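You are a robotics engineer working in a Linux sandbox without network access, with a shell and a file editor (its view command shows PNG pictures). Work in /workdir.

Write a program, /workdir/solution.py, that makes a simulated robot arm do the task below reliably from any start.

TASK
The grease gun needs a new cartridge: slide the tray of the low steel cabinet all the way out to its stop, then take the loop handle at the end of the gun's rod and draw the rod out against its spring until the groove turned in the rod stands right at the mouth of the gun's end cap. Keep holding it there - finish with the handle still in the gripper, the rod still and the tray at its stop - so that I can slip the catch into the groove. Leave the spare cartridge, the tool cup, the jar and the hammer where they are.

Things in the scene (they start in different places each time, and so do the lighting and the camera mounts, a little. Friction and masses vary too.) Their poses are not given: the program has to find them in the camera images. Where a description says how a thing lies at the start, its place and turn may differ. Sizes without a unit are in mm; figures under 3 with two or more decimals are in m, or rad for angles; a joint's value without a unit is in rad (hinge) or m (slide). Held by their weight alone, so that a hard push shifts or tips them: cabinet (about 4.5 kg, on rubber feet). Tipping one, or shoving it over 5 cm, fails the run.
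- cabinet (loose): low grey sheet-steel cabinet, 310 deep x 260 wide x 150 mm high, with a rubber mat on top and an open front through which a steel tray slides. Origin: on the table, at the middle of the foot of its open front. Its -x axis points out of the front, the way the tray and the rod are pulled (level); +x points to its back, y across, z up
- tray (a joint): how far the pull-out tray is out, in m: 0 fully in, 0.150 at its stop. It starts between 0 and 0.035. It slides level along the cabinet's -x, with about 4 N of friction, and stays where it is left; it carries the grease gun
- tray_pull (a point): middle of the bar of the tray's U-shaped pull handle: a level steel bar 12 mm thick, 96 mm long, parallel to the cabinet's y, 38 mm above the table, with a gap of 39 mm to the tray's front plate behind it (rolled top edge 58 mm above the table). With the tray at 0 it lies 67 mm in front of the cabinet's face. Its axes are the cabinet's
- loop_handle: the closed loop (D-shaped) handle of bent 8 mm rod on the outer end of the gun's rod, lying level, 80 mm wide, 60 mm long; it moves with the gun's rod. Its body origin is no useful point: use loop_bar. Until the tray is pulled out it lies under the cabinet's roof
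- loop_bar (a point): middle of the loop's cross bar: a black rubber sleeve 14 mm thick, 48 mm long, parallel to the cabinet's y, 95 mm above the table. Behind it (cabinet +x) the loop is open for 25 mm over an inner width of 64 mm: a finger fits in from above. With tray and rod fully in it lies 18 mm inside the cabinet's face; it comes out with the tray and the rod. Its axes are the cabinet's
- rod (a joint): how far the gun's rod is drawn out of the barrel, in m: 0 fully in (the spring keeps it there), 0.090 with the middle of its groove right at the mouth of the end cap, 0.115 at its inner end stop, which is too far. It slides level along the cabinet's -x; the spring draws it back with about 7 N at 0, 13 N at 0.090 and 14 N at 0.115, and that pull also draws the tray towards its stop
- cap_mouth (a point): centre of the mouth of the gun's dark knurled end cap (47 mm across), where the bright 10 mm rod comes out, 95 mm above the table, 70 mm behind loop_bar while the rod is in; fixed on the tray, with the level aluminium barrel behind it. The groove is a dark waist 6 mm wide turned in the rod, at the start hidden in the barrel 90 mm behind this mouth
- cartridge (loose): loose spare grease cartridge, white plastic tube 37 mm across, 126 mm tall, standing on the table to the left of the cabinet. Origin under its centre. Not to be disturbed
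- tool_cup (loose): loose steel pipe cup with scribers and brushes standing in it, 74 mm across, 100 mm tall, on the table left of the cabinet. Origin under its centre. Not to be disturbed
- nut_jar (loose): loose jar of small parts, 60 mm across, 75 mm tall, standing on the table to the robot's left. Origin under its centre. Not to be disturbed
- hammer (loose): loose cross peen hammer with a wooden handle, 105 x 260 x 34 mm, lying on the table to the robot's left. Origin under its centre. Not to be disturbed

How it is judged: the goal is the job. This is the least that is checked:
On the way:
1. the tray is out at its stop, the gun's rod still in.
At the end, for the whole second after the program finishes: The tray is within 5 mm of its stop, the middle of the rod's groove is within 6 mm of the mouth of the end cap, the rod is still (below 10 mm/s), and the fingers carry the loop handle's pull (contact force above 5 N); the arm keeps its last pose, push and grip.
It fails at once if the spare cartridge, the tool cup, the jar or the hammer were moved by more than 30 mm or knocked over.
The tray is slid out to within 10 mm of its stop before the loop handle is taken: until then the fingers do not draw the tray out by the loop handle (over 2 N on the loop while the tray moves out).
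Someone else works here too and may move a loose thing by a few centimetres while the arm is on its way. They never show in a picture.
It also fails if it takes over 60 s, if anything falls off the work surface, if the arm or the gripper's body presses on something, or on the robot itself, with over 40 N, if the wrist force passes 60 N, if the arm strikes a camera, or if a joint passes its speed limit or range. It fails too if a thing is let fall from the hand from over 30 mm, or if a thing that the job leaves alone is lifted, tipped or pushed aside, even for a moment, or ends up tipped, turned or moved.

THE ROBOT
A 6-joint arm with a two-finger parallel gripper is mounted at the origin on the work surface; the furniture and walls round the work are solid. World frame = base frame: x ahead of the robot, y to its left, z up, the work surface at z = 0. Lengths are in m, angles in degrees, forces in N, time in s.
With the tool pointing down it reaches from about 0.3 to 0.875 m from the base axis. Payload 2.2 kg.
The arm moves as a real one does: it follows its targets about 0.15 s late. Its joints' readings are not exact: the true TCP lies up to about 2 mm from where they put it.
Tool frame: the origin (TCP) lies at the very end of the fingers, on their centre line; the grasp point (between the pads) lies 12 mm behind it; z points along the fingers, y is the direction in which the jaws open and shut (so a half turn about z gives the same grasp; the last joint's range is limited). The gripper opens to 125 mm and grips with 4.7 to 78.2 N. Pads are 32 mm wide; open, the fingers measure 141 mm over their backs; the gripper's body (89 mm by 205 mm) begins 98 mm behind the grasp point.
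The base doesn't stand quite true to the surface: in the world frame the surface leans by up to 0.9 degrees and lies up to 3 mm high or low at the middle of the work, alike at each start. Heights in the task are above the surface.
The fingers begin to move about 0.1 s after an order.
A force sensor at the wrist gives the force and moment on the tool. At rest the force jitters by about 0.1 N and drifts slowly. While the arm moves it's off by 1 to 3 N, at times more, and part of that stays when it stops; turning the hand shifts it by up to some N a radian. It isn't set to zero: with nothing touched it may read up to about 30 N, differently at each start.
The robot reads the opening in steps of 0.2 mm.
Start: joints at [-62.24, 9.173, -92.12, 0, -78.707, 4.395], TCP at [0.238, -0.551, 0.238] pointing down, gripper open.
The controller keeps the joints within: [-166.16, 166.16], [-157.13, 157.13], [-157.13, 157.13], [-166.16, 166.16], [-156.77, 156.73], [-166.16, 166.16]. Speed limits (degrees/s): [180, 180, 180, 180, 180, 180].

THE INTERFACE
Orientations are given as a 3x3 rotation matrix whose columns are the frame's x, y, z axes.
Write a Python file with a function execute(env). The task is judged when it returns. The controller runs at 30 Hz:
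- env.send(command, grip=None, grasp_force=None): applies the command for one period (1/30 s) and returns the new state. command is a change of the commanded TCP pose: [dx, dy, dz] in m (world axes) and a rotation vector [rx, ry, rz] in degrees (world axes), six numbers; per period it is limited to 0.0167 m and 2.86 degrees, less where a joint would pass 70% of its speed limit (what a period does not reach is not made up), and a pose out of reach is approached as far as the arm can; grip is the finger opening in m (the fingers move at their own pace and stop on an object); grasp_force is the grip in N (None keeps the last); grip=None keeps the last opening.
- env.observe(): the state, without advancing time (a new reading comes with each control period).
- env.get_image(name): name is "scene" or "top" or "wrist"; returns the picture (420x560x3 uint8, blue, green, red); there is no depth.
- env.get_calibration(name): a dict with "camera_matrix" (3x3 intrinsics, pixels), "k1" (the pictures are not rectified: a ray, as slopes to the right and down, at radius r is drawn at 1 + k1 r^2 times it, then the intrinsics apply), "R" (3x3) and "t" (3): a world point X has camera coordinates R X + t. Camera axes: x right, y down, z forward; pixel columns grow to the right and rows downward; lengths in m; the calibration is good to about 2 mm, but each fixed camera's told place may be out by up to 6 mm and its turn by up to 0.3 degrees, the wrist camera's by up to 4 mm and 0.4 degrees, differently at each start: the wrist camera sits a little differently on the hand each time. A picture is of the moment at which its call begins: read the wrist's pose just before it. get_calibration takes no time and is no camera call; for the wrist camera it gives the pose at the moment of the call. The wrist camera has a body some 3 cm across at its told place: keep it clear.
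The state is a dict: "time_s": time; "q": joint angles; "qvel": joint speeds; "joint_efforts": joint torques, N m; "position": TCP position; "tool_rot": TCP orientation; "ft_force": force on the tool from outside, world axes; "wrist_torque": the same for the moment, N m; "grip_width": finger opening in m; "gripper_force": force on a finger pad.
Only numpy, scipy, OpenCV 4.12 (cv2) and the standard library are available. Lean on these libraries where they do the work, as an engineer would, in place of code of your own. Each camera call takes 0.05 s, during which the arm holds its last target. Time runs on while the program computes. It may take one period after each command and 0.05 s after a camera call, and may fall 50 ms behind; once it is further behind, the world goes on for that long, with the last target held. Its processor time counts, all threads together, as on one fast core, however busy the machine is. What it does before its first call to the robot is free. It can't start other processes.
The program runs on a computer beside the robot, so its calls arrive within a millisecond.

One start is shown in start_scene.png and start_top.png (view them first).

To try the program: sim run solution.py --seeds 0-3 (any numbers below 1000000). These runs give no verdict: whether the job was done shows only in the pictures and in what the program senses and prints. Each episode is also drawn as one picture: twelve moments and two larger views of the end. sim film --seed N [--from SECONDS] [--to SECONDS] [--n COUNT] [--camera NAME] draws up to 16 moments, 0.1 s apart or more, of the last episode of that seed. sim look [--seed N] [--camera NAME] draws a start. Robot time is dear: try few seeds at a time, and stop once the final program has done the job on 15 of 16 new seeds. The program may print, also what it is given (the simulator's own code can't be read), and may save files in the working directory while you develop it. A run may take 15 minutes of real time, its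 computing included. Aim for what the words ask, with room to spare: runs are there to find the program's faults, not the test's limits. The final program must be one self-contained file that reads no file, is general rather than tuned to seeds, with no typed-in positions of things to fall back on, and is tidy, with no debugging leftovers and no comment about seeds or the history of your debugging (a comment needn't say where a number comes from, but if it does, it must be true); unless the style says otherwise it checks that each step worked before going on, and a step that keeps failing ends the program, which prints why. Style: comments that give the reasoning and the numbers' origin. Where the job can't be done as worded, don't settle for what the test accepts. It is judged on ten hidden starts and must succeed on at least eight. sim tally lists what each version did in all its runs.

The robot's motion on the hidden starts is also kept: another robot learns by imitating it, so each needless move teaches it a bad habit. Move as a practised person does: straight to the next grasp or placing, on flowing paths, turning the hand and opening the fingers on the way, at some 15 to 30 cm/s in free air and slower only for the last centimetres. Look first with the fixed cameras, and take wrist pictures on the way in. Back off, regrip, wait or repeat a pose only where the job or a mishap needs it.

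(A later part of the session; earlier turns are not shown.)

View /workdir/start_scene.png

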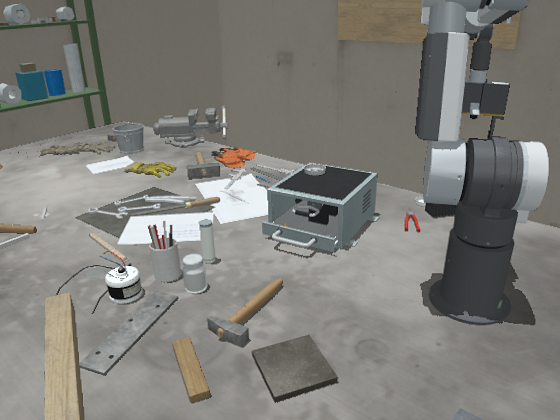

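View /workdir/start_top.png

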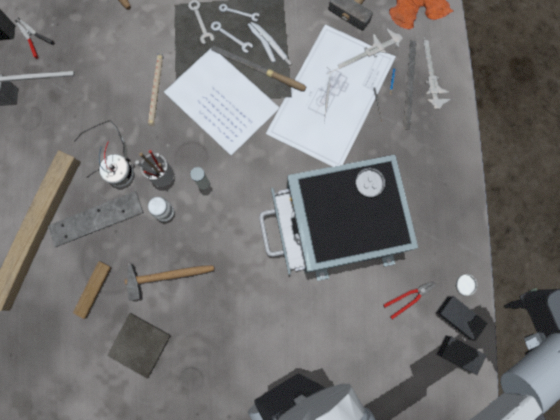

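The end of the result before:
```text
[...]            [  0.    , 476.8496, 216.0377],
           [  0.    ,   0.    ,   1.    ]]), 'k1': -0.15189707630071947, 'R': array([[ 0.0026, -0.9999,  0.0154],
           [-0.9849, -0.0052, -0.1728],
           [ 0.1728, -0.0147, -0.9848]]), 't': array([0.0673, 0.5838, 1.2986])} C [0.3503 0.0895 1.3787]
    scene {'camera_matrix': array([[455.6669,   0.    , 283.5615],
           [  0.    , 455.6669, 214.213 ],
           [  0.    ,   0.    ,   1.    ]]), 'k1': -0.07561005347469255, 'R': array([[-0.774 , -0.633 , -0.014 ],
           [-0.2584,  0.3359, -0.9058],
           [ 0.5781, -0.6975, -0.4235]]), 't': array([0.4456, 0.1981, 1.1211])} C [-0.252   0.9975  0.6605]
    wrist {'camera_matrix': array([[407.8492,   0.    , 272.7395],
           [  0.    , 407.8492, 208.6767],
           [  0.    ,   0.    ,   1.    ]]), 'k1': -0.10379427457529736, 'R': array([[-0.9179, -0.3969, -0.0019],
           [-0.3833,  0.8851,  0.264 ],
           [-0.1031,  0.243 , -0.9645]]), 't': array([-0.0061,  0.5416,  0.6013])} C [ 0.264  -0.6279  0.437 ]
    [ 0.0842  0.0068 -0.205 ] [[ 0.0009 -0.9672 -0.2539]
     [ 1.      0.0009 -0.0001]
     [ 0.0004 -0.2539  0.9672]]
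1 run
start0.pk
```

```bash
cd /workdir; cat > v.py <<'E'
import numpy as np, cv2, pickle
def project(c,X):
    P=np.asarray(X)@np.asarray(c['R']).T+c['t']; u=P[...,:2]/P[...,2:]
    u=u*(1+c['k1']*(u**2).sum(-1,keepdims=True)); K=np.asarray(c['camera_matrix'])
    return u*[K[0,0],K[1,1]]+K[:2,2]
def ortho(img,c,x0,x1,y0,y1,z,res):
    X,Y=np.meshgrid(np.arange(x0,x1,res),np.arange(y0,y1,res),indexing='ij')
    p=project(c,np.dstack([X,Y,0*X+z])).astype(np.float32)
    return cv2.remap(img,p[...,0],p[...,1],cv2.INTER_CUBIC)
E
python3 -c "
from v import *
D=pickle.load(open('d/start0.pk','rb'))
im,c=D['top']
o=ortho(im,c,.35,.8,-.45,.1,.15,.0005)
cv2.imwrite('m1.png',o[::-1,::-1])
g=cv2.cvtColor(o,6)
n,l,st,_=cv2.connectedComponentsWithStats((g<80).astype(np.uint8))
k=1+st[1:,4].argmax(); print(cv2.minAreaRect(np.argwhere(l==k).astype(np.float32)*.5))
cv2.imwrite('m2.png',cv2.resize(D['scene'][0][130:250,250:410],None,fx=6,fy=6,interpolation=2))
"
```

View /workdir/m1.png

View /workdir/m2.png

```text
((236.6702880859375, 185.0654754638672), (227.9850311279297, 258.95965576171875), 4.279463291168213)
```

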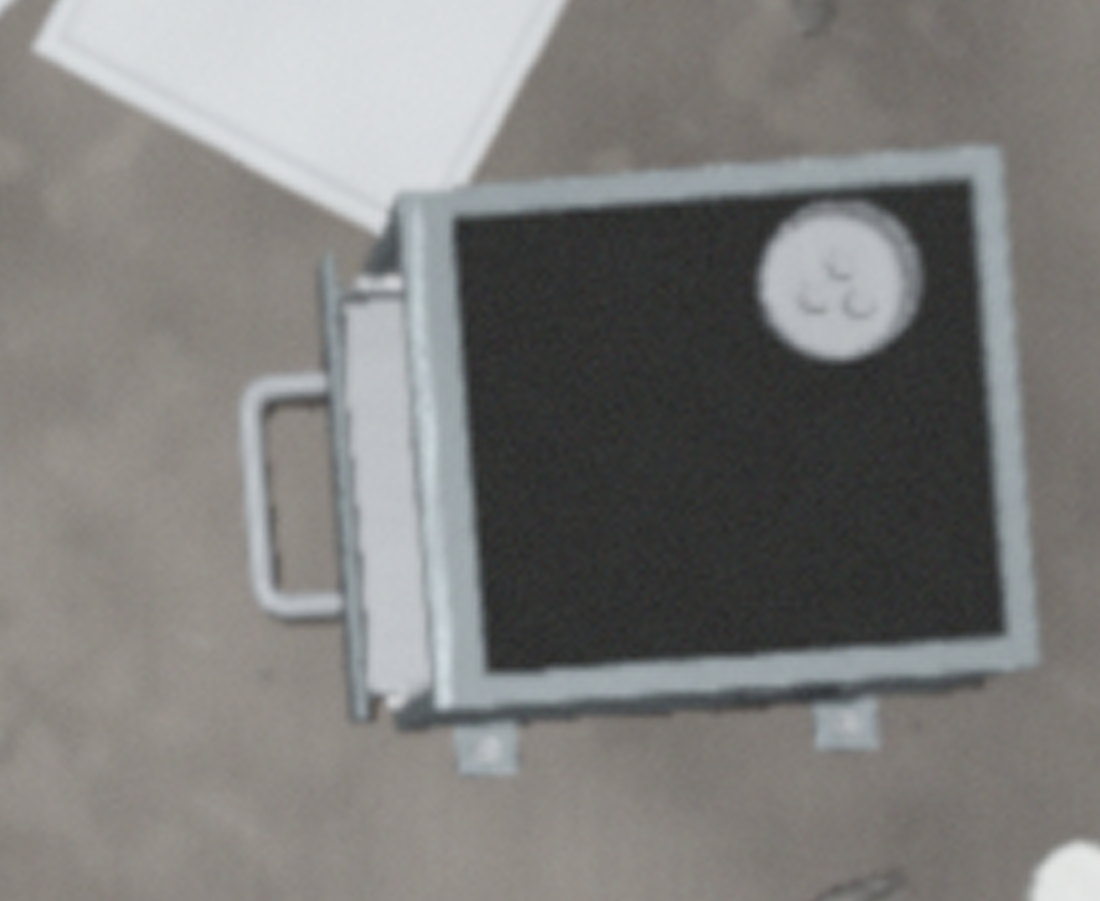

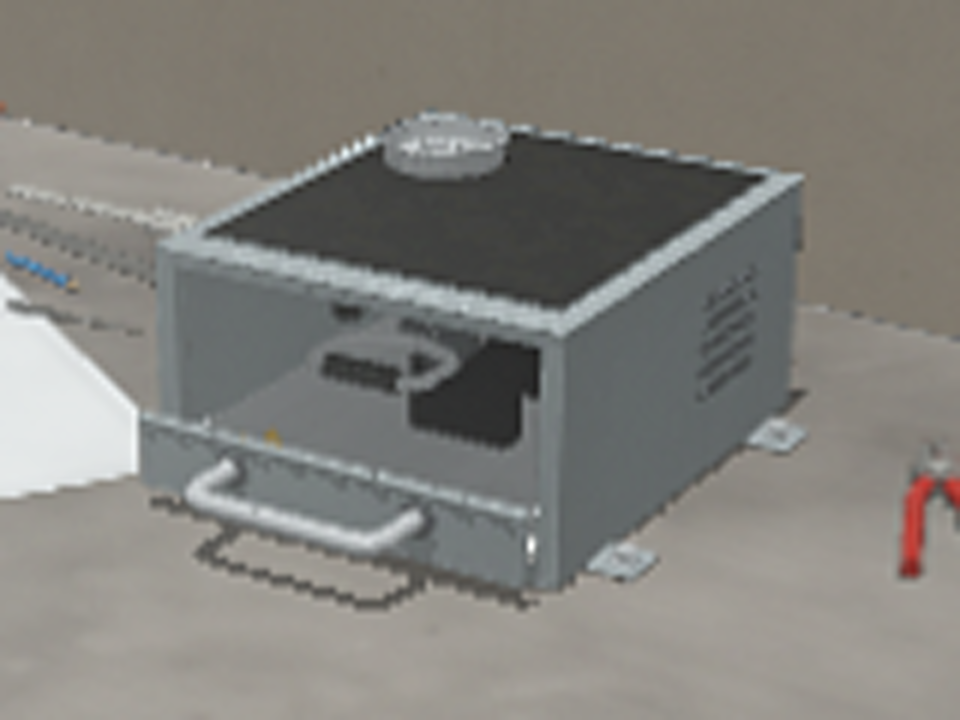

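```bash
cd /workdir; cat > p1.py <<'E'
import numpy as np, pickle, cv2
from scipy.spatial.transform import Rotation as Rot
def project(c,X):
    P=np.asarray(X)@np.asarray(c['R']).T+c['t']; u=P[...,:2]/P[...,2:]
    u=u*(1+c['k1']*(u**2).sum(-1,keepdims=True)); K=np.asarray(c['camera_matrix'])
    return u*[K[0,0],K[1,1]]+K[:2,2]
def execute(env):
    np.set_printoptions(precision=4,suppress=True)
    L=[]
    def snap(n):
        s=env.observe();c=env.get_calibration(n);im=env.get_image(n);L.append((n,s,c,im));return im,c
    snap('scene');im,c=snap('top')
    X,Y=np.meshgrid(np.arange(.2,.95,.003),np.arange(-.55,.4,.003),indexing='ij')
    p=project(c,np.dstack([X,Y,0*X+.15])).astype(np.float32)
    g=cv2.remap(cv2.cvtColor(im,6),p[...,0],p[...,1],1,borderValue=255)
    m=cv2.morphologyEx((g<70).astype(np.uint8),cv2.MORPH_OPEN,np.ones((5,5)))
    n,l,st,_=cv2.connectedComponentsWithStats(m)
    best=None
    for k in range(1,n):
        if st[k,4]<3000: continue
        ce,(a,b),an=cv2.minAreaRect(np.c_[X[l==k],Y[l==k]].astype(np.float32))
        if a<b:a,b,an=b,a,an+90
        e=abs(a-.26)+abs(b-.228)
        if best is None or e<best[0]:best=(e,ce,an)
    print(best)
    an=np.radians(best[2]);ex=np.array([np.cos(an),np.sin(an),0]);ex*=-np.sign(ex[1])
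    ez=np.array([0,0,1.]);ey=np.cross(ez,ex)
    o=np.r_[best[1],0]-.156*ex
    print(o,ex)
    th=np.radians(20);tz=-ez*np.cos(th)+ex*np.sin(th);tx=ey;R1=np.c_[tx,np.cross(tz,tx),tz]
    s=env.observe();p0=s['position'].copy();R0=s['tool_rot'].copy()
    cp=p0.copy();cR=R0.copy()
    def go(p1,R1,T,grip,every):
        nonlocal cp,cR
        p0,R0=cp.copy(),cR.copy();rv=Rot.from_matrix(R1@R0.T).as_rotvec();N=int(T*30)
        for i in range(1,N+1):
            u=i/N;u=u*u*(3-2*u);p=p0+u*(p1-p0);R=Rot.from_rotvec(u*rv).as_matrix()@R0
            s=env.send(np.r_[p-cp,Rot.from_matrix(R@cR.T).as_rotvec(degrees=True)],grip=grip);cp,cR=p,R
            if i%every==0:snap('wrist')
        for i in range(12):s=env.send(np.zeros(6))
        print(s['time_s'],s['position']-cp,Rot.from_matrix(s['tool_rot']@cR.T).as_rotvec(degrees=True),s['q'],s['ft_force'],s['grip_width'])
        snap('wrist');snap('top');snap('scene')
    go(o-.09*ex+.22*ez,R1,3,.04,12)
    go(o-.09*ex+.09*ez,R1,1.5,.04,12)
    pickle.dump(L,open('d/e_%d.pk'%int(abs(o[0])*1e4),'wb'))
E
sim run p1.py --seeds 0-2; ls d
```

```text
seed 0: ran (7.5 s)
  peaks (forces smoothed over 0.04 s; joint_speed as a share of its limit): {'wrist_N': 2.87, 'joint_speed': 0.25}
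  printed:
    (0.006651947379112261, (0.5867883563041687, -0.26467838883399963), 94.28915500640869)
    [ 0.5751 -0.1091  0.    ] [ 0.0748 -0.9972 -0.    ]
    3.85 [ 0.0016 -0.0054  0.0058] [-0.0418 -0.5687  0.1988] [  15.4171    5.7114 -102.1486  -20.4065  -76.4265   16.6151] [ -3.7161   3.3477 -13.7326] 0.039991
    6.05 [ 0.0021 -0.0049  0.0061] [-0.0335 -0.6096  0.2416] [  15.379    12.9701 -108.9331  -22.3107  -63.2724   21.9958] [ -3.6274   3.3486 -13.4954] 0.039991
seed 1: ran (7.5 s)
  peaks (forces smoothed over 0.04 s; joint_speed as a share of its limit): {'wrist_N': 2.53, 'joint_speed': 0.22}
  printed:
    (0.006365830183029192, (0.6817640066146851, -0.2835107743740082), 124.04593276977539)
    [ 0.5944 -0.1543  0.    ] [ 0.5599 -0.8286 -0.    ]
    3.85 [ 0.0016 -0.0053  0.0056] [ 0.2415 -0.504   0.2008] [   8.2184   -8.5374 -116.0728  -19.7643  -64.2526  -18.5599] [ 0.8057  1.4572 -3.8671] 0.039991
    6.05 [ 0.0022 -0.0049  0.0061] [ 0.2461 -0.5618  0.2428] [   8.0678   -0.4157 -123.7052  -23.5827  -49.4748  -11.7956] [ 0.7209  1.3165 -3.405 ] 0.039991
seed 2: ran (7.5 s)
  peaks (forces smoothed over 0.04 s; joint_speed as a share of its limit): {'wrist_N': 3.09, 'joint_speed': 0.24}; upsets: ['cabinet was moved 19 mm at 4.8 s']
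  printed:
    (0.004077101230621355, (0.6254385709762573, -0.2656189203262329), 79.7960205078125)
    [ 0.6531 -0.1121  0.    ] [-0.1772 -0.9842 -0.    ]
    3.85 [ 0.0016 -0.0055  0.0058] [-0.1793 -0.5451  0.1949] [ 12.1168  23.9801 -80.1484 -18.8816 -83.5574  25.635 ] [ -0.471   -0.9952 -10.4716] 0.039991
    6.05 [ 0.002  -0.0047  0.0061] [-0.1773 -0.5722  0.2628] [ 12.1526  29.8233 -86.7256 -19.7945 -71.7976  29.8188] [ -0.7582  -0.922  -10.473 ] 0.039991
seed 0 drawn, picture: /workdir/pics/film_4_0.png
seed 1 drawn, picture: /workdir/pics/film_4_1.png
seed 2 drawn, picture: /workdir/pics/film_4_2.png
3 run
e_5751.pk
e_5944.pk
e_6530.pk
start0.pk
```

```bash
cd /workdir; python3 -c "
from v import *
for k,f in enumerate(['5751','5944','6530']):
  L=pickle.load(open('d/e_%s.pk'%f,'rb'))
  W=[l for l in L if l[0]=='wrist']
  for l in W: cv2.putText(l[3],'%.2f %s'%(l[1]['time_s'],np.round(l[1]['position'],3)),(5,410),0,.6,(0,255,255),1)
  W=[l[3] for l in W][-9:]
  cv2.imwrite('m%d.png'%k,np.vstack([np.hstack(W[i:i+3]) for i in (0,3,6)]))
"
```

View /workdir/m2.png

View /workdir/m1.png

View /workdir/pics/film_4_2.png

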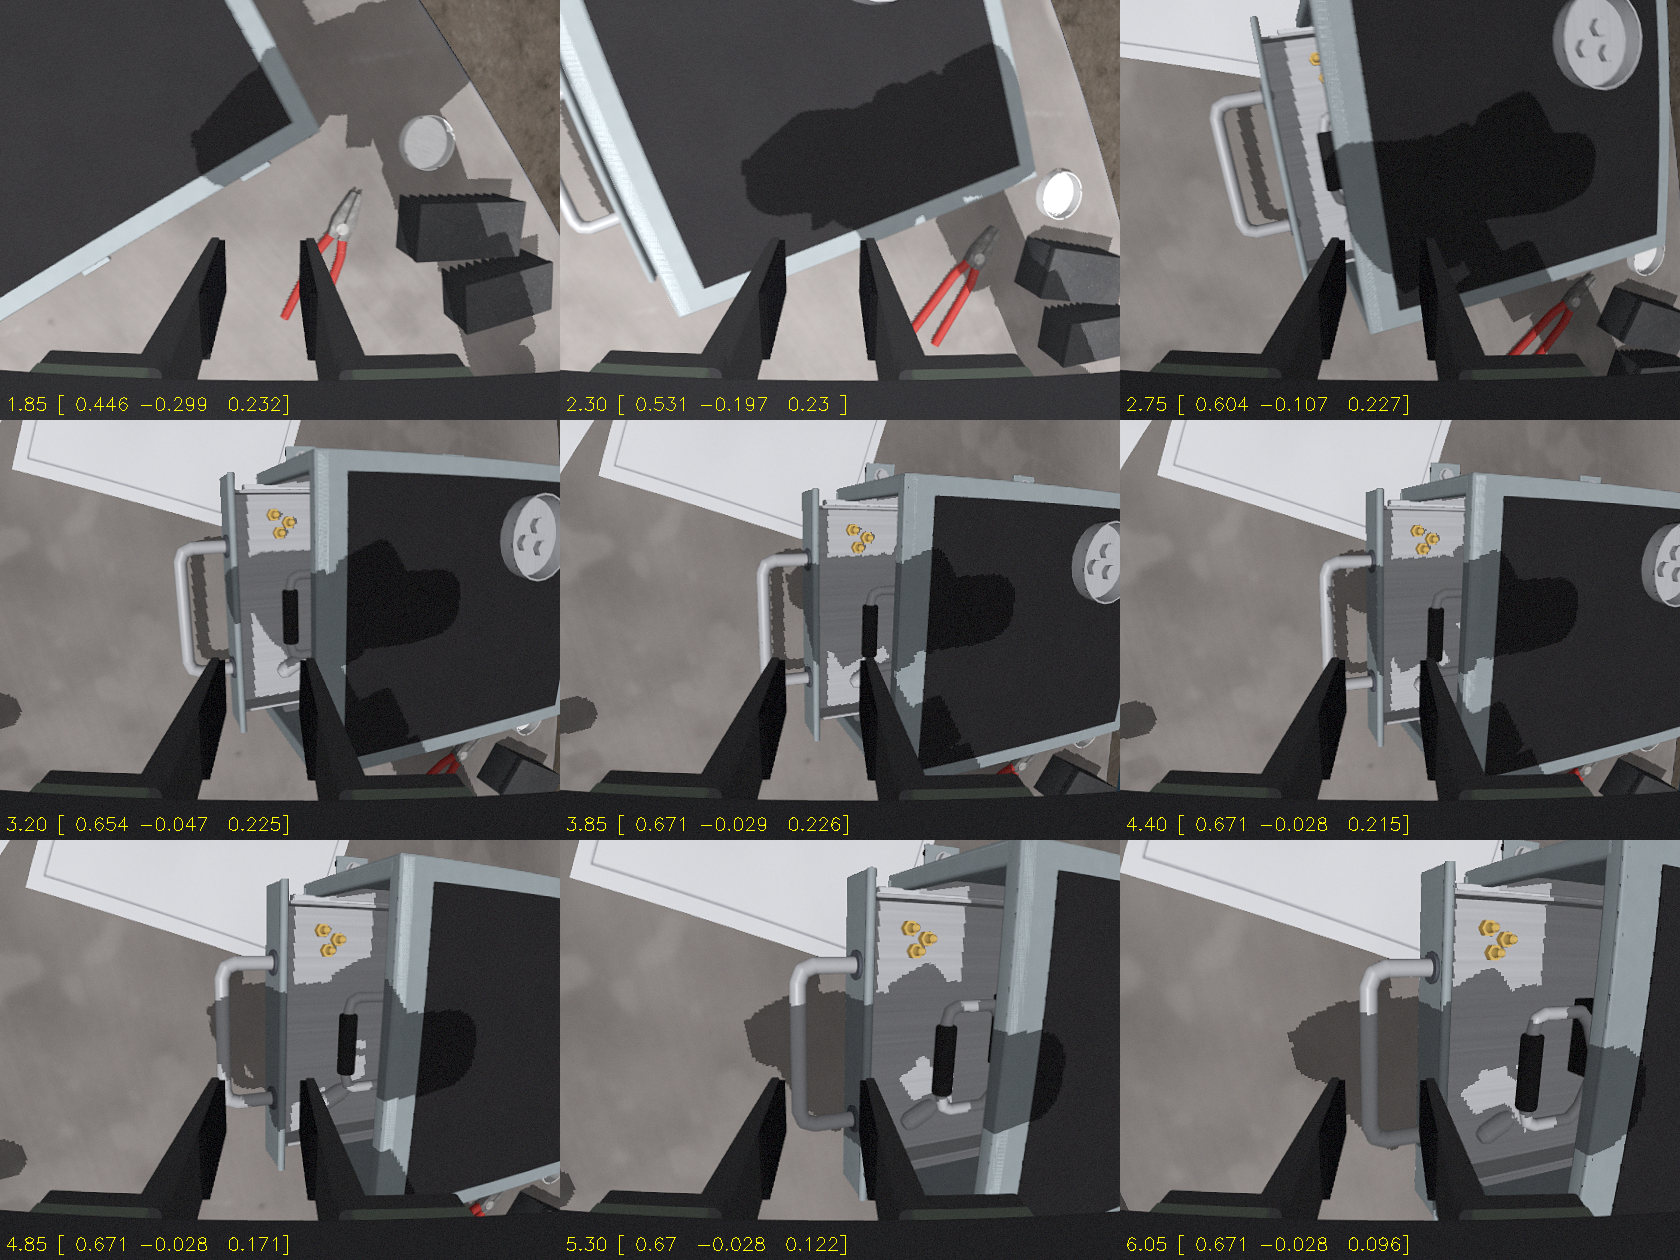

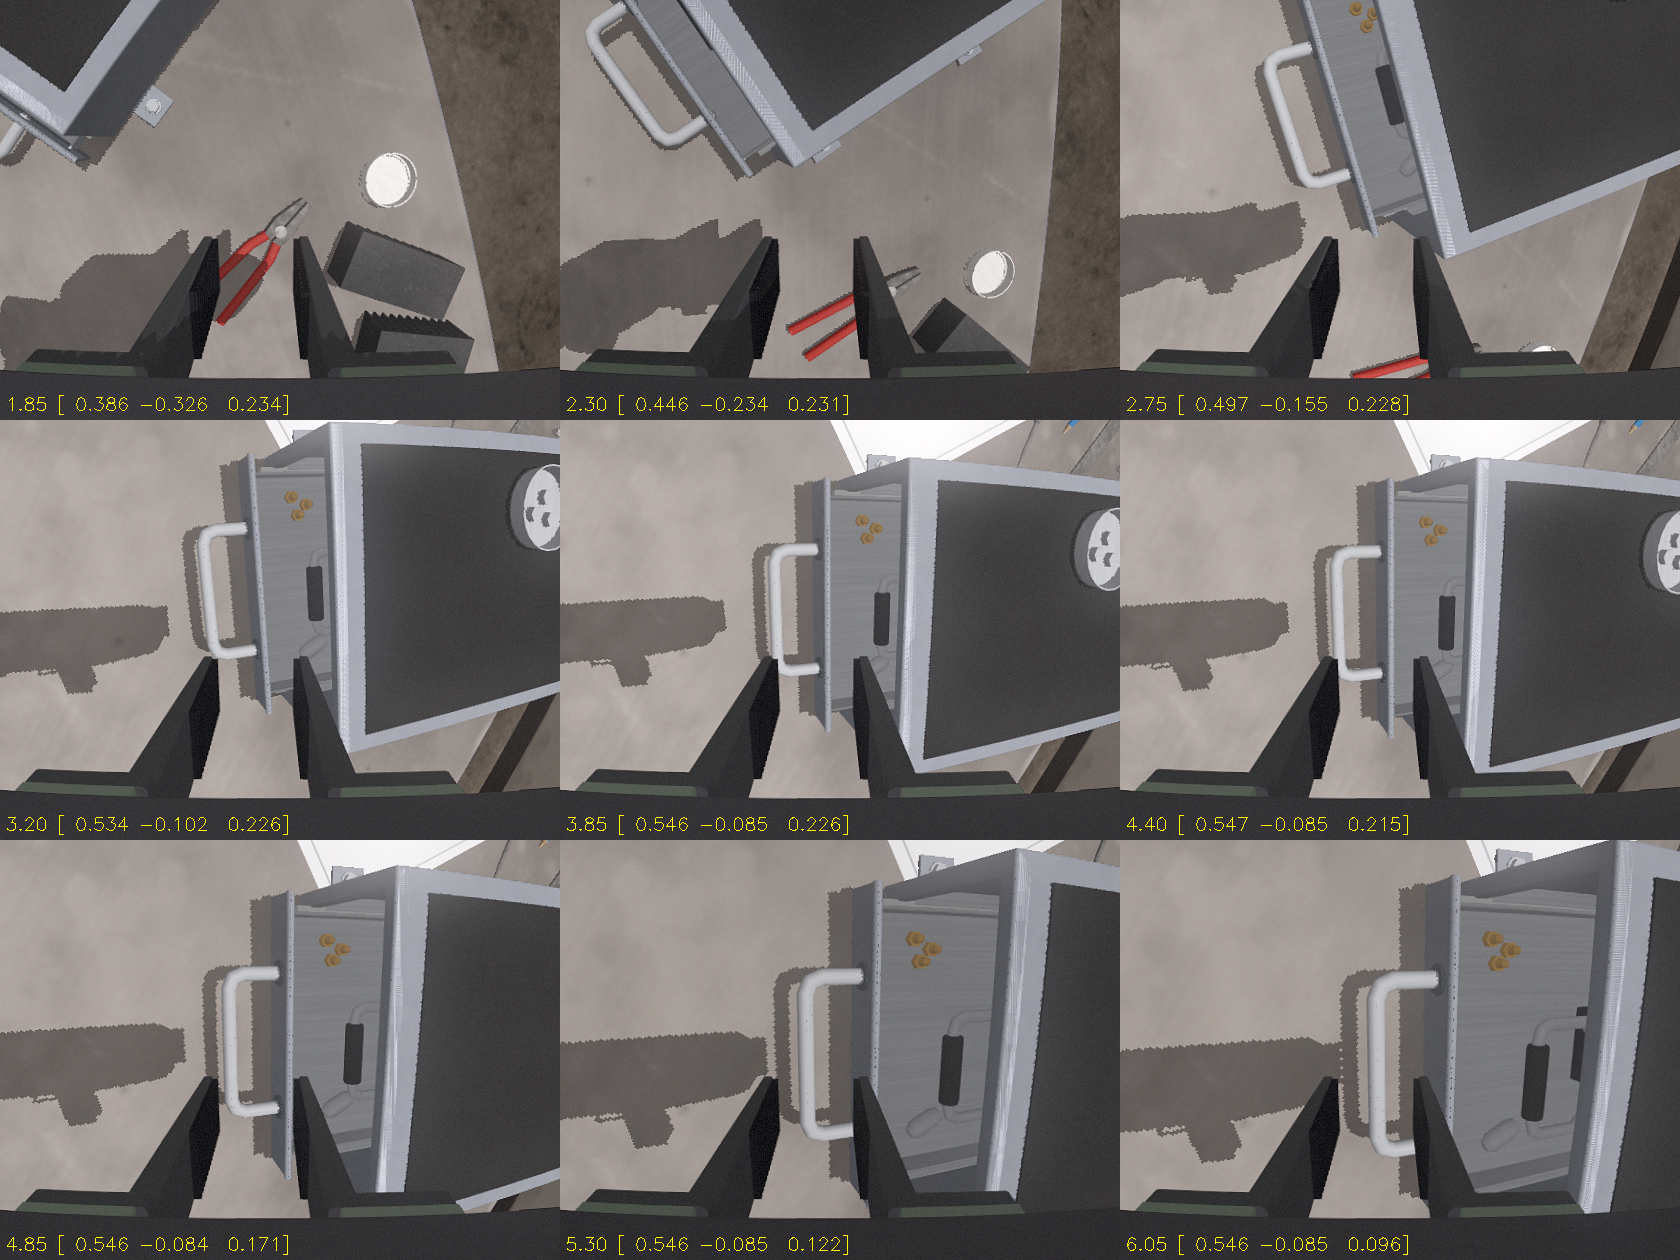

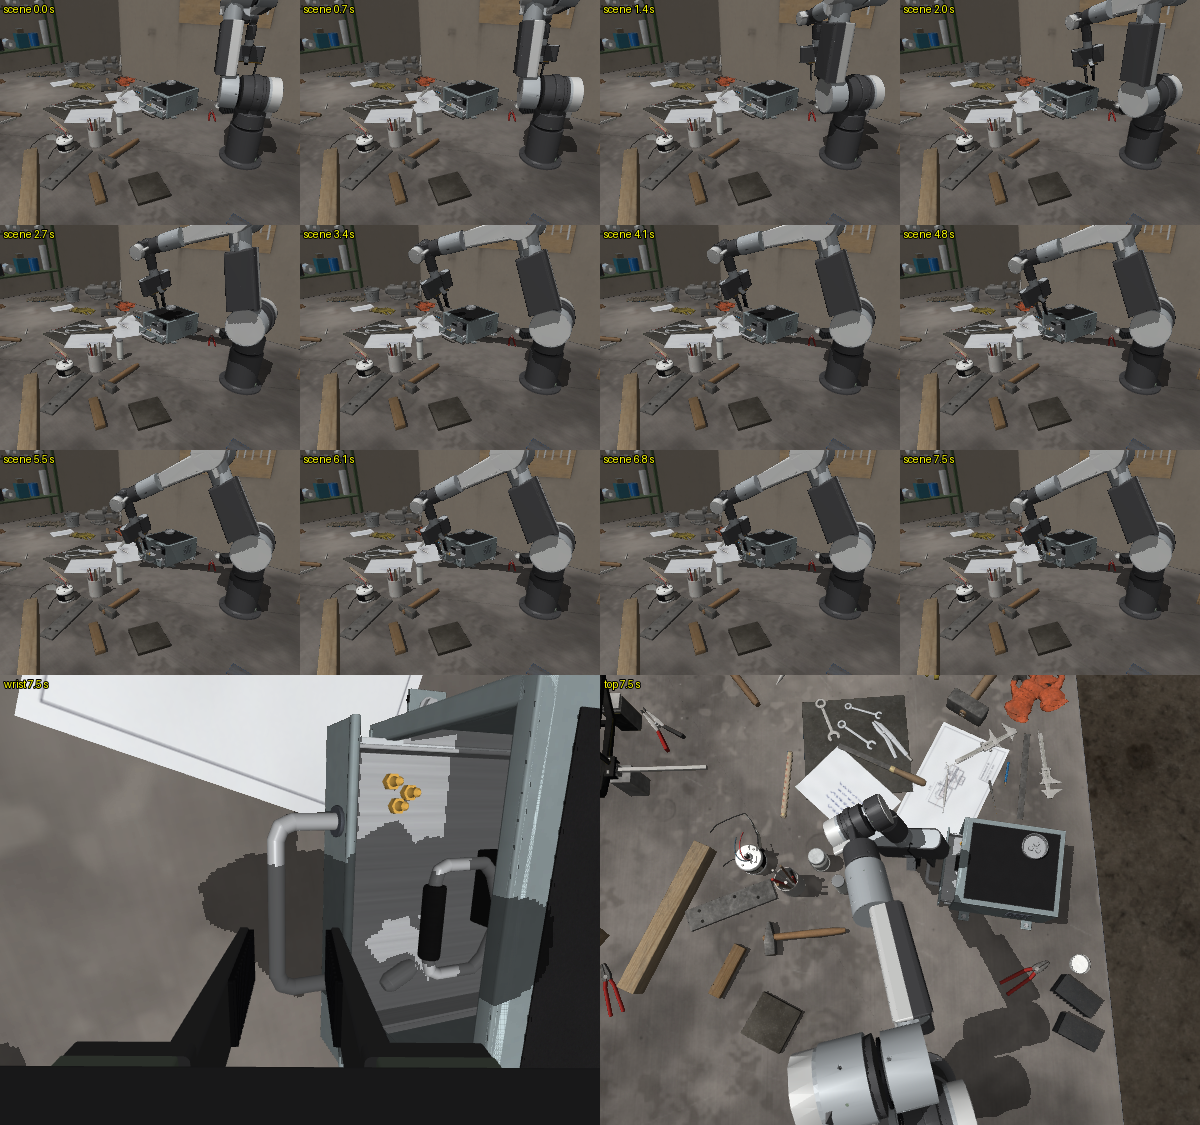

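```bash
cd /workdir; python3 -c "
from v import *
np.set_printoptions(precision=4,suppress=True)
for k,f in enumerate(['5751','5944','6530']):
  L=pickle.load(open('d/e_%s.pk'%f,'rb'))
  for l in L[:4]: print(l[0],l[1]['time_s'],l[1]['position'],l[1]['q'],l[1]['qvel'],l[1]['ft_force'])
O={'5751':([0.5751,-0.1091,0],[0.0748,-0.9972,0]),'5944':([0.5944,-0.1543,0],[0.5599,-0.8286,0])}
rows=[]
for f,(o,ex) in O.items():
  L=pickle.load(open('d/e_%s.pk'%f,'rb'));W=[l for l in L if l[0]=='wrist']
  ex=np.array(ex);ey=np.cross([0,0,1],ex);row=[]
  for z,i in((.151,-5),(.095,-3),(.038,-1)):
    Y,X=np.meshgrid(np.arange(.15,-.15,-.0005),np.arange(-.15,.15,.0005),indexing='ij')
    P=o+X[...,None]*ex+Y[...,None]*ey+[0,0,z]
    p=project(W[i][2],P).astype(np.float32);im=cv2.remap(W[i][3],p[...,0],p[...,1],1)
    im[300,::4]=(0,0,255);im[::4,300]=(0,0,255);row.append(im)
  rows.append(np.hstack(row))
cv2.imwrite('m1.png',np.vstack(rows))
"
```

View /workdir/m1.png

```text
scene 0.0 [ 0.2363 -0.5458  0.2329] [-62.246    9.1742 -92.7062   0.1326 -78.7128   4.3919] [ 0.063  -0.0073 -0.1859 -0.0378 -0.0682  0.0013] [  3.7797   7.3101 -12.2474]
top 0.05 [ 0.2362 -0.5458  0.2329] [-62.248    9.1765 -92.7091   0.1293 -78.7143   4.3942] [-0.1535 -0.0713 -0.0826 -0.083   0.0706  0.0677] [  3.7901   7.2584 -12.1019]
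wrist 0.5 [ 0.2448 -0.5377  0.2373] [-60.7928   7.7535 -93.8779  -0.4058 -78.2261   4.3625] [ 10.9464  -9.6371 -10.4616  -3.0623   3.2777  -0.0268] [  3.0199   6.8436 -11.8291]
wrist 0.95 [ 0.2801 -0.4841  0.2372] [ -53.574     2.0613 -100.2225   -2.4267  -76.4412    4.715 ] [ 25.194  -17.5636 -19.1569  -6.8136   4.7875   2.8516] [  1.6802   5.8976 -13.4662]
scene 0.0 [ 0.2363 -0.5458  0.2329] [-62.2448   9.1753 -92.7079   0.1314 -78.7125   4.3951] [-0.0253  0.0549 -0.1671  0.01    0.1773  0.1126] [ 1.1012 -6.9365 -3.1573]
top 0.05 [ 0.2363 -0.5458  0.2329] [-62.248    9.1751 -92.7101   0.1334 -78.7119   4.3942] [-0.1602 -0.083  -0.1181 -0.048   0.0139  0.0095] [ 0.9932 -7.0089 -3.0189]
wrist 0.5 [ 0.2443 -0.5391  0.2372] [-60.9508   7.7828 -93.8399  -0.3406 -78.1009   3.4768] [  9.7386  -9.3067 -10.2617  -2.556    4.0851  -5.9524] [ 0.8108 -6.2902 -2.3079]
wrist 0.95 [ 0.277  -0.4917  0.2372] [ -54.5448    2.0443 -100.2032   -2.0475  -75.6723   -0.0256] [ 22.2324 -18.1751 -19.7367  -5.7115   7.2082 -10.4803] [ 1.9324 -6.3464 -2.9175]
scene 0.0 [ 0.2363 -0.5458  0.2329] [-62.2432   9.1754 -92.7071   0.1325 -78.7137   4.396 ] [-0.0412 -0.0248  0.023   0.0614  0.1155 -0.0925] [ -0.2822  -2.6699 -10.5017]
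top 0.05 [ 0.2362 -0.5458  0.2329] [-62.2493   9.1764 -92.708    0.1308 -78.7117   4.3956] [-0.0725 -0.0683 -0.0252  0.0733 -0.0735  0.0143] [ -0.4133  -2.6268 -10.5209]
wrist 0.5 [ 0.2472 -0.5378  0.2373] [-60.5836   7.9661 -93.6412  -0.4293 -78.3116   4.903 ] [12.3116 -8.0327 -9.0806 -3.2391  2.7765  3.7177] [ -0.7019  -3.6138 -10.5683]
wrist 0.95 [ 0.2926 -0.4848  0.2371] [-52.5062   3.4504 -98.8049  -2.5443 -76.8972   7.6598] [ 27.8944 -13.0302 -14.7931  -7.0711   3.4711  10.5311] [ -0.6385  -3.0022 -10.1634]
```

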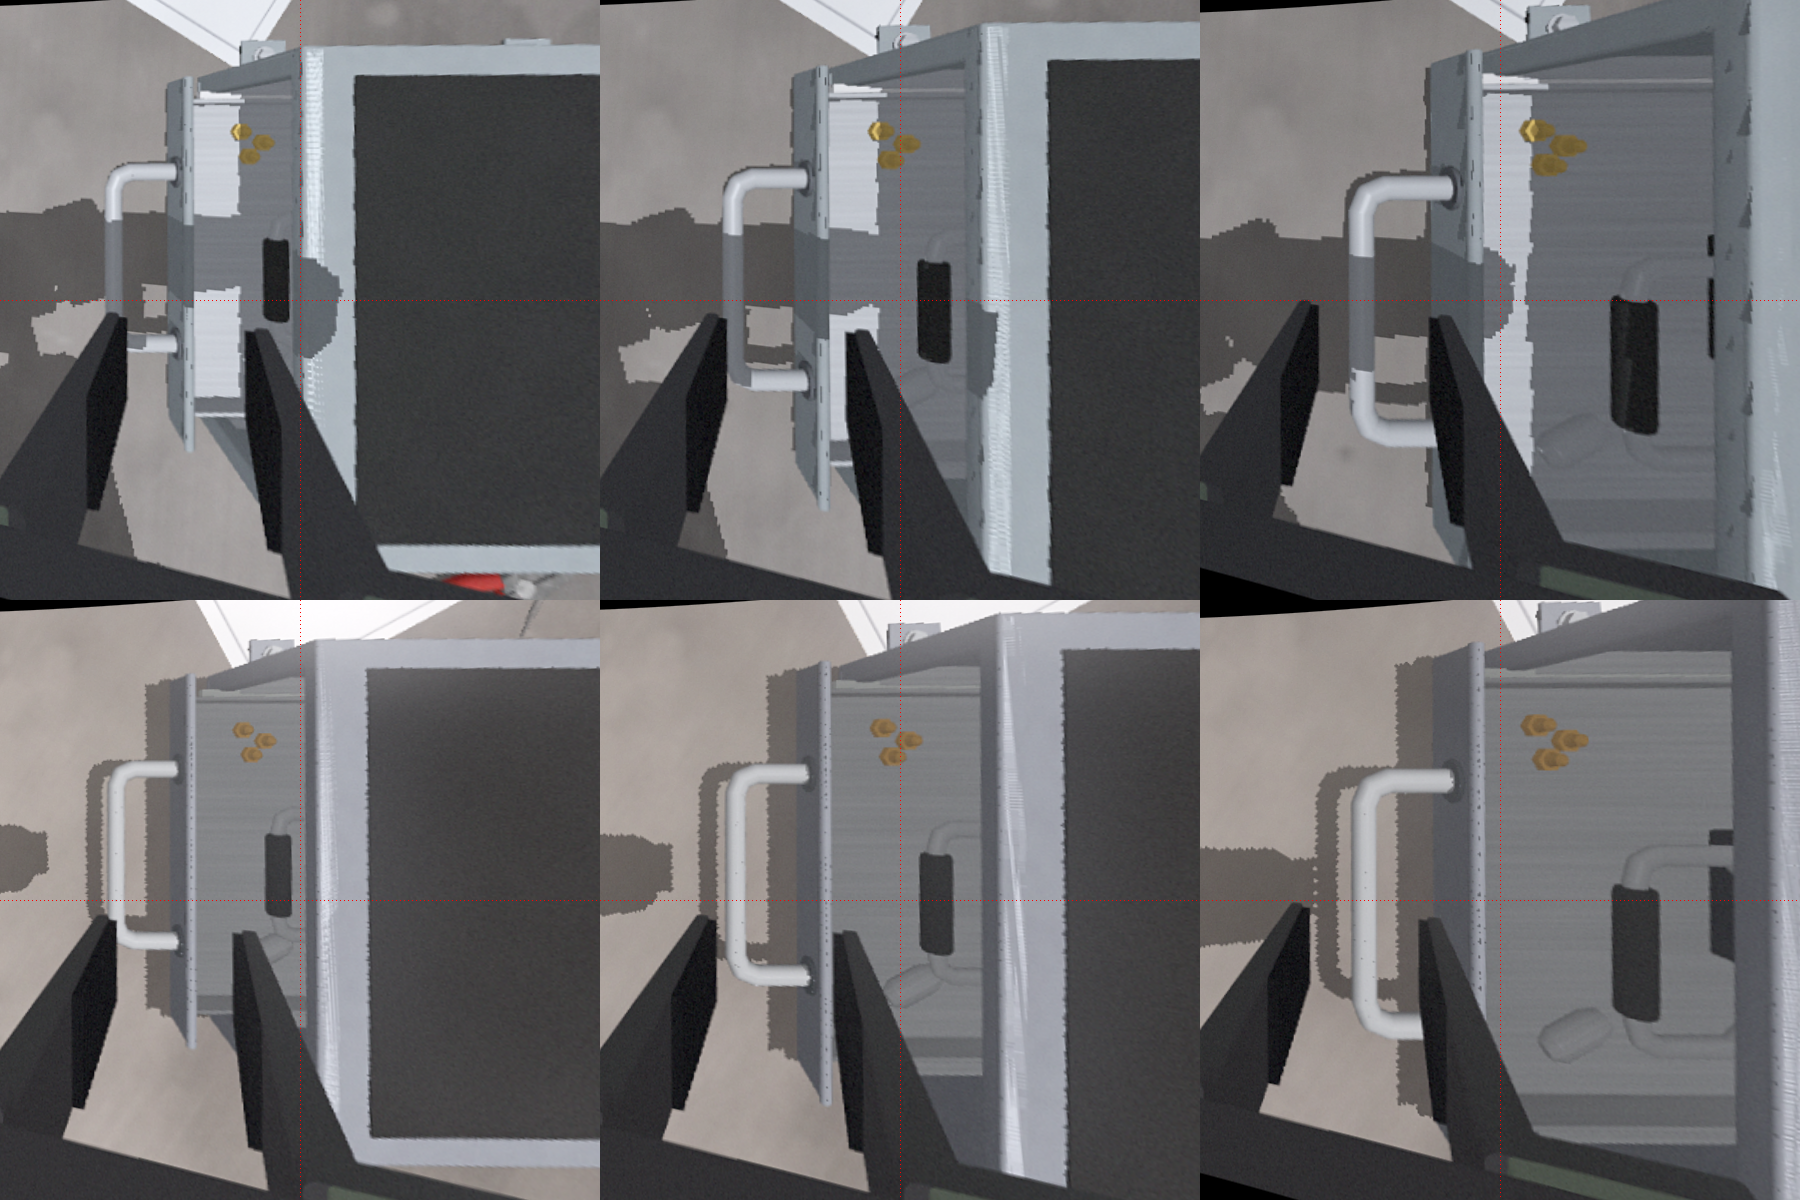

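```bash
cd /workdir; cat > part_vision.py <<'E'
"""Slide the cabinet's tray out to its stop, then draw the grease gun's rod to its groove and hold it.

The top camera finds the cabinet by its black mat. On the way in, the wrist camera follows the black
sleeve of the loop handle, which rides on the tray. The tray's stop is found by touch, and the rod's
travel is measured from that touch, so the cameras' mounting errors do not enter the final position.

Lengths are in m, forces in N, angles in rad. "Tray axes" are the cabinet's: +x in, y across, z up.
"""
from collections import deque
from dataclasses import dataclass, replace

import cv2
import numpy as np
from scipy.spatial.transform import Rotation

# Geometry from the task's description.
PULL_X, PULL_Z, PULL_THICK = -0.067, 0.038, 0.012   # tray's pull bar, with the tray in
LOOP_X, LOOP_Z, LOOP_THICK = 0.018, 0.095, 0.014    # loop's sleeve, with tray and rod in
SLEEVE_LENGTH = 0.048
PULL_TO_LOOP = np.array([LOOP_X - PULL_X, 0.0, LOOP_Z - PULL_Z])
TRAY_START_MAX, TRAY_TRAVEL, ROD_TRAVEL = 0.035, 0.150, 0.090

# The mat, measured in rectified pictures: its size, its height and its front edge behind the face.
MAT_LENGTH, MAT_WIDTH, MAT_Z, MAT_X = 0.262, 0.230, 0.152, 0.026

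UP = np.array([0.0, 0.0, 1.0])


class Failure(Exception):
    """A step did not work and cannot be put right."""


@dataclass
class Tray:
    """Where the tray is believed to be."""
    pull: np.ndarray    # middle of the pull bar, world frame
    yaw: float          # heading of the cabinet's +x
    out: float          # how far the tray is out

    @property
    def axes(self):
        return Rotation.from_euler("z", self.yaw).as_matrix()

    def point(self, offset):
        """World position of a point given in tray axes from the pull bar."""
        return self.pull + self.axes @ offset


# ---------------------------------------------------------------------------------------- vision

def project(cal, points):
    """Pixels at which world points are drawn."""
    p = points @ np.asarray(cal["R"]).T + cal["t"]
    slope = p[..., :2] / np.maximum(p[..., 2:], 1e-3)
    r2 = np.minimum((slope ** 2).sum(-1, keepdims=True), 1.5)   # capped: far rays must not fold back
    k = np.asarray(cal["camera_matrix"])
    return slope * (1 + cal["k1"] * r2) * [k[0, 0], k[1, 1]] + k[:2, 2]


class View:
    """A grey picture with its calibration. Pixels that show the hand or lie outside it are NaN."""

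    def __init__(self, image, cal, state=None):
        self.cal = cal
        self.grey = cv2.cvtColor(image, cv2.COLOR_BGR2GRAY).astype(np.float32)
        if state is not None:
            self.grey[self._hand_mask(state) > 0] = np.nan

    def _hand_mask(self, state):
        """The hand is as black as the things looked for, so its outline is blanked out."""
        half = state["grip_width"] / 2
        # The fingers thicken from 8 mm at the tip to about 24 mm at the body.
        parts = [[(x, side * (half + y), z) for x in (-0.016, 0.016)
                  for y, z in ((0, 0), (0.008, 0), (0, -0.11), (0.024, -0.11))] for side in (-1, 1)]
        parts.append([(x, y, -0.10) for x in (-0.02, 0.036) for y in (-0.10, 0.0, 0.10)])
        mask = np.zeros(self.grey.shape, np.uint8)
        for part in parts:
            pixels = project(self.cal, state["position"] + np.array(part) @ state["tool_rot"].T)
            hull = cv2.convexHull(pixels.astype(np.int32))
            cv2.fillConvexPoly(mask, hull, 1)
            cv2.polylines(mask, [hull], True, 1, 20)    # 10 px all round for the mounting error
        return mask

    def patch(self, origin, axes, xs, ys):
        """The level plane through origin, resampled with xs along columns and ys along rows."""
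        grid = origin + xs[None, :, None] * axes[:, 0] + ys[:, None, None] * axes[:, 1]
        pixels = project(self.cal, grid).astype(np.float32)
        return cv2.remap(self.grey, pixels, None, cv2.INTER_LINEAR, borderValue=float("nan"))


def span(half, step):
    """Samples from -half to +half."""
    n = round(half / step)
    return np.arange(-n, n + 1) * step


def box_mean(patch, width, height, dx=0, dy=0, least=0.3):
    """Mean of the box centred (dx, dy) samples from each sample; NaN where too little is seen."""
    seen = np.isfinite(patch)
    shift = np.float32([[1, 0, -dx], [0, 1, -dy]])
    total, share = (cv2.warpAffine(cv2.blur(a, (width, height), borderType=cv2.BORDER_CONSTANT),
                                   shift, patch.shape[::-1])
                    for a in (np.where(seen, patch, 0), seen.astype(np.float32)))
    return np.where(share > least, total / np.maximum(share, 1e-6), np.nan)


def contrast(bright, dark):
    """A ratio, so that it is the same in light and in shadow."""
    return (bright - dark) / (bright + dark + 1)


def find_mat(view):
    """Centre and long-side heading of the dark rectangle of the mat's size, or None."""
    step = 0.003
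    middle, xs, ys = np.array([0.5, 0.0, MAT_Z]), span(0.5, step), span(0.75, step)  # the arm's reach
    patch = np.nan_to_num(view.patch(middle, np.eye(3), xs, ys), nan=255)
    best, least_misfit = None, 0.03
    for level in np.median(patch) * np.array([0.4, 0.5, 0.6, 0.7]):     # the lighting varies
        dark = cv2.morphologyEx(np.uint8(patch < level), cv2.MORPH_OPEN, np.ones((5, 5), np.uint8))
        for outline in cv2.findContours(dark, cv2.RETR_EXTERNAL, cv2.CHAIN_APPROX_SIMPLE)[0]:
            (col, row), (a, b), angle = cv2.minAreaRect(outline)
            if a < b:
                a, b, angle = b, a, angle + 90
            misfit = abs(a * step - MAT_LENGTH) + abs(b * step - MAT_WIDTH)
            if misfit < least_misfit and cv2.contourArea(outline) > 0.75 * a * b:
                centre = middle + [xs[0] + col * step, ys[0] + row * step, 0]
                best, least_misfit = (centre, np.radians(angle)), misfit
    return best


def find_tray(view):
    """The tray from the top camera, or None. The front is the mat's end that has the pull bar."""
    mat = find_mat(view)
    if mat is None:
        return None
    centre, heading = mat
    step, found = 0.001, []
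    xs, ys = span(0.045, step), span(0.036, 0.003)
    for yaw in (heading, heading + np.pi):
        tray = Tray(np.array([centre[0], centre[1], PULL_Z]), yaw, TRAY_START_MAX / 2)
        tray.pull = tray.point([PULL_X - tray.out - MAT_X - MAT_LENGTH / 2, 0, 0])
        # The bar is a bright ridge with darker table on both sides, all along its length.
        patch = view.patch(tray.pull, tray.axes, xs, ys)
        beside = np.maximum(box_mean(patch, 5, 1, -12), box_mean(patch, 5, 1, 12))
        ridge = np.median(np.nan_to_num(contrast(box_mean(patch, 7, 1), beside)), axis=0)
        ridge[np.abs(xs) > TRAY_START_MAX / 2 + 0.008] = -1
        x = xs[ridge.argmax()]
        found.append((ridge.max(), replace(tray, pull=tray.point([x, 0, 0]), out=tray.out - x)))
    strength, tray = max(found, key=lambda f: f[0])
    return tray if strength > 0.02 else None


def find_sleeve(view, tray):
    """World position of the loop's black sleeve, sought within 55 mm of where it should be, or None."""
    step = 0.001
    expected = tray.point(PULL_TO_LOOP)
    xs, ys = span(0.075, step), span(0.090, step)
    patch = view.patch(expected, tray.axes, xs, ys)
    length = round(SLEEVE_LENGTH / step) - 3
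    inside = box_mean(patch, 11, length, least=0.4)
    sides = [contrast(box_mean(patch, 5, length, dx), inside) for dx in (-11, 11)]
    # Each end is compared with the sleeve just inside it; a finger may hide one of them.
    ends = np.array([contrast(box_mean(patch, 11, 5, 0, sign * 28), box_mean(patch, 11, 5, 0, sign * 22))
                     for sign in (-1, 1)])
    seen = np.isfinite(ends).sum(0)
    end = np.where(seen > 0, np.nansum(ends, 0) / np.maximum(seen, 1), np.nan)
    weakest = np.nan_to_num(np.minimum(np.minimum(*sides), end), nan=-1)
    score = np.nan_to_num(sides[0] + sides[1] + end, nan=-1)
    score[(weakest < 0.15) | (np.hypot(xs[None, :], ys[:, None]) > 0.055)] = -1
    row, col = np.unravel_index(score.argmax(), score.shape)
    if score[row, col] < 0.75:
        return None
    # The sleeve is wider than the inner box, so the peak is flat: take the middle of its top.
    top = np.clip(score - 0.9 * score[row, col], 0, None)
    top[np.hypot(xs[None, :] - xs[col], ys[:, None] - ys[row]) > 0.008] = 0
    return expected + tray.axes @ [top.sum(0) @ xs, top.sum(1) @ ys, 0] / top.sum()


def find_mat_edge(view, tray):
    """The mat's front edge as (shift along x, turn) from where it should be, or None."""
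    xs, ys = span(0.030, 0.001), span(0.100, 0.004)
    origin = tray.point([tray.out - PULL_X + MAT_X, 0, MAT_Z - PULL_Z])
    patch = view.patch(origin, tray.axes, xs, ys)
    edge = np.nan_to_num(contrast(box_mean(patch, 5, 1, -3, least=0.9), box_mean(patch, 5, 1, 3, least=0.9)))
    rows = edge.max(1) > 0.25
    if rows.sum() < 25:
        return None
    points = np.float32(np.c_[xs[edge.argmax(1)], ys][rows])
    dx, dy, x0, y0 = cv2.fitLine(points * 1000, cv2.DIST_WELSCH, 0, 0.01, 0.001).ravel()
    slope, shift = dx / dy, (x0 - y0 * dx / dy) / 1000
    on_line = np.abs(points[:, 0] - shift - slope * points[:, 1]) < 0.0015
    if on_line.sum() < 25:      # 100 mm of straight edge
        return None
    return shift, -np.arctan(slope)


def sight_tray(view, tray):
    """The tray as a wrist picture shows it, or None if the sleeve is not seen."""
    sleeve = find_sleeve(view, tray)
    if sleeve is None:
        return None
    tray = replace(tray, pull=sleeve - tray.axes @ PULL_TO_LOOP)
    edge = find_mat_edge(view, tray)
    if edge is not None:
        tray = replace(tray, yaw=tray.yaw + edge[1], out=tray.out + edge[0])
        tray.pull = sleeve - tray.axes @ PULL_TO_LOOP
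    return tray
E
cat > t1.py <<'E'
from part_vision import *
import pickle,time
np.set_printoptions(precision=4,suppress=True)
for f in ['5751','5944','6530']:
  L=pickle.load(open('d/e_%s.pk'%f,'rb'))
  t=time.time();tr=find_tray(View(L[1][3],L[1][2]));print(tr,time.time()-t)
  for n,s,c,im in L:
    if n!='wrist' or s['time_s']<2: continue
    t=time.time();v=View(im,c,s);r=sight_tray(v,tr);dt=time.time()-t
    print(round(s['time_s'],2),s['position'],r and (r.pull,round(np.degrees(r.yaw),2),round(r.out,4)),round(dt,3))
    tr=r or tr
  cv2.imwrite('m1.png',np.nan_to_num(v.grey,nan=255))
E
python3 t1.py; for s in $(seq 6 29); do sim look --seed $s --camera top; done | tail -1
```

View /workdir/m1.png

```text
Tray(pull=array([ 0.5694, -0.0383,  0.038 ]), yaw=np.float64(4.786328019493754), out=np.float64(0.0025000000000000022)) 0.03761124610900879
2.3 [ 0.4628 -0.1936  0.2299] None 0.009
2.75 [ 0.519  -0.1036  0.2274] None 0.008
3.2 [ 0.558  -0.0434  0.2257] (array([ 0.5649, -0.0401,  0.038 ]), np.float64(274.24), np.float64(0.0025)) 0.01
3.85 [ 0.57   -0.0248  0.2258] (array([ 0.5637, -0.0408,  0.038 ]), np.float64(274.24), np.float64(0.0025)) 0.01
4.4 [ 0.5708 -0.0242  0.2152] (array([ 0.5637, -0.0408,  0.038 ]), np.float64(274.24), np.float64(0.0025)) 0.009
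4.85 [ 0.5701 -0.0242  0.1714] (array([ 0.5633, -0.0419,  0.038 ]), np.float64(274.84), np.float64(0.0024)) 0.009
5.3 [ 0.57   -0.0239  0.1223] (array([ 0.5631, -0.0434,  0.038 ]), np.float64(274.39), np.float64(0.0016)) 0.009
6.05 [ 0.5705 -0.0243  0.0961] (array([ 0.563 , -0.0439,  0.038 ]), np.float64(274.39), np.float64(0.0016)) 0.009
Tray(pull=array([ 0.5543, -0.092 ,  0.038 ]), yaw=np.float64(5.300391579835621), out=np.float64(0.005500000000000001)) 0.028820276260375977
2.3 [ 0.4464 -0.2344  0.2311] None 0.009
2.75 [ 0.4969 -0.1547  0.2275] (array([ 0.5567, -0.0981,  0.038 ]), np.float64(304.29), np.float64(0.0072)) 0.01
3.2 [ 0.5342 -0.1016  0.2259] (array([ 0.5551, -0.0989,  0.038 ]), np.float64(304.29), np.float64(0.0082)) 0.009
3.85 [ 0.5456 -0.085   0.2256] (array([ 0.554 , -0.1001,  0.038 ]), np.float64(304.8), np.float64(0.008)) 0.009
4.4 [ 0.5467 -0.0845  0.2153] (array([ 0.5544, -0.0999,  0.038 ]), np.float64(304.5), np.float64(0.0079)) 0.009
4.85 [ 0.5459 -0.0842  0.1714] (array([ 0.5546, -0.1003,  0.038 ]), np.float64(304.5), np.float64(0.0079)) 0.009
5.3 [ 0.5456 -0.0845  0.1222] (array([ 0.5545, -0.101 ,  0.038 ]), np.float64(304.5), np.float64(0.0079)) 0.009
6.05 [ 0.5462 -0.0846  0.0961] (array([ 0.5547, -0.1015,  0.038 ]), np.float64(304.5), np.float64(0.0079)) 0.009
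Tray(pull=array([ 0.6668, -0.0275,  0.038 ]), yaw=np.float64(4.536449373497477), out=np.float64(0.0175)) 0.026928424835205078
2.3 [ 0.5309 -0.1965  0.2295] None 0.008
2.75 [ 0.6043 -0.1071  0.2265] (array([ 0.6615, -0.0303,  0.038 ]), np.float64(259.46), np.float64(0.0169)) 0.009
3.2 [ 0.6543 -0.0471  0.2248] (array([ 0.6594, -0.0321,  0.038 ]), np.float64(259.46), np.float64(0.0159)) 0.011
3.85 [ 0.6706 -0.029   0.2258] (array([ 0.6583, -0.0324,  0.038 ]), np.float64(259.46), np.float64(0.0159)) 0.009
4.4 [ 0.6714 -0.0284  0.2154] (array([ 0.6583, -0.0322,  0.038 ]), np.float64(259.46), np.float64(0.0159)) 0.01
4.85 [ 0.6706 -0.0284  0.1713] (array([ 0.6761, -0.0416,  0.038 ]), np.float64(259.46), np.float64(0.0159)) 0.009
5.3 [ 0.6705 -0.0284  0.1221] (array([ 0.6751, -0.0419,  0.038 ]), np.float64(259.46), np.float64(0.0159)) 0.011
6.05 [ 0.671  -0.0282  0.0961] (array([ 0.6746, -0.0422,  0.038 ]), np.float64(259.14), np.float64(0.0164)) 0.009
picture: /workdir/pics/look_37.png
[ WARN:0@0.497] global loadsave.cpp:1063 imwrite_ Unsupported depth image for selected encoder is fallbacked to CV_8U.
```

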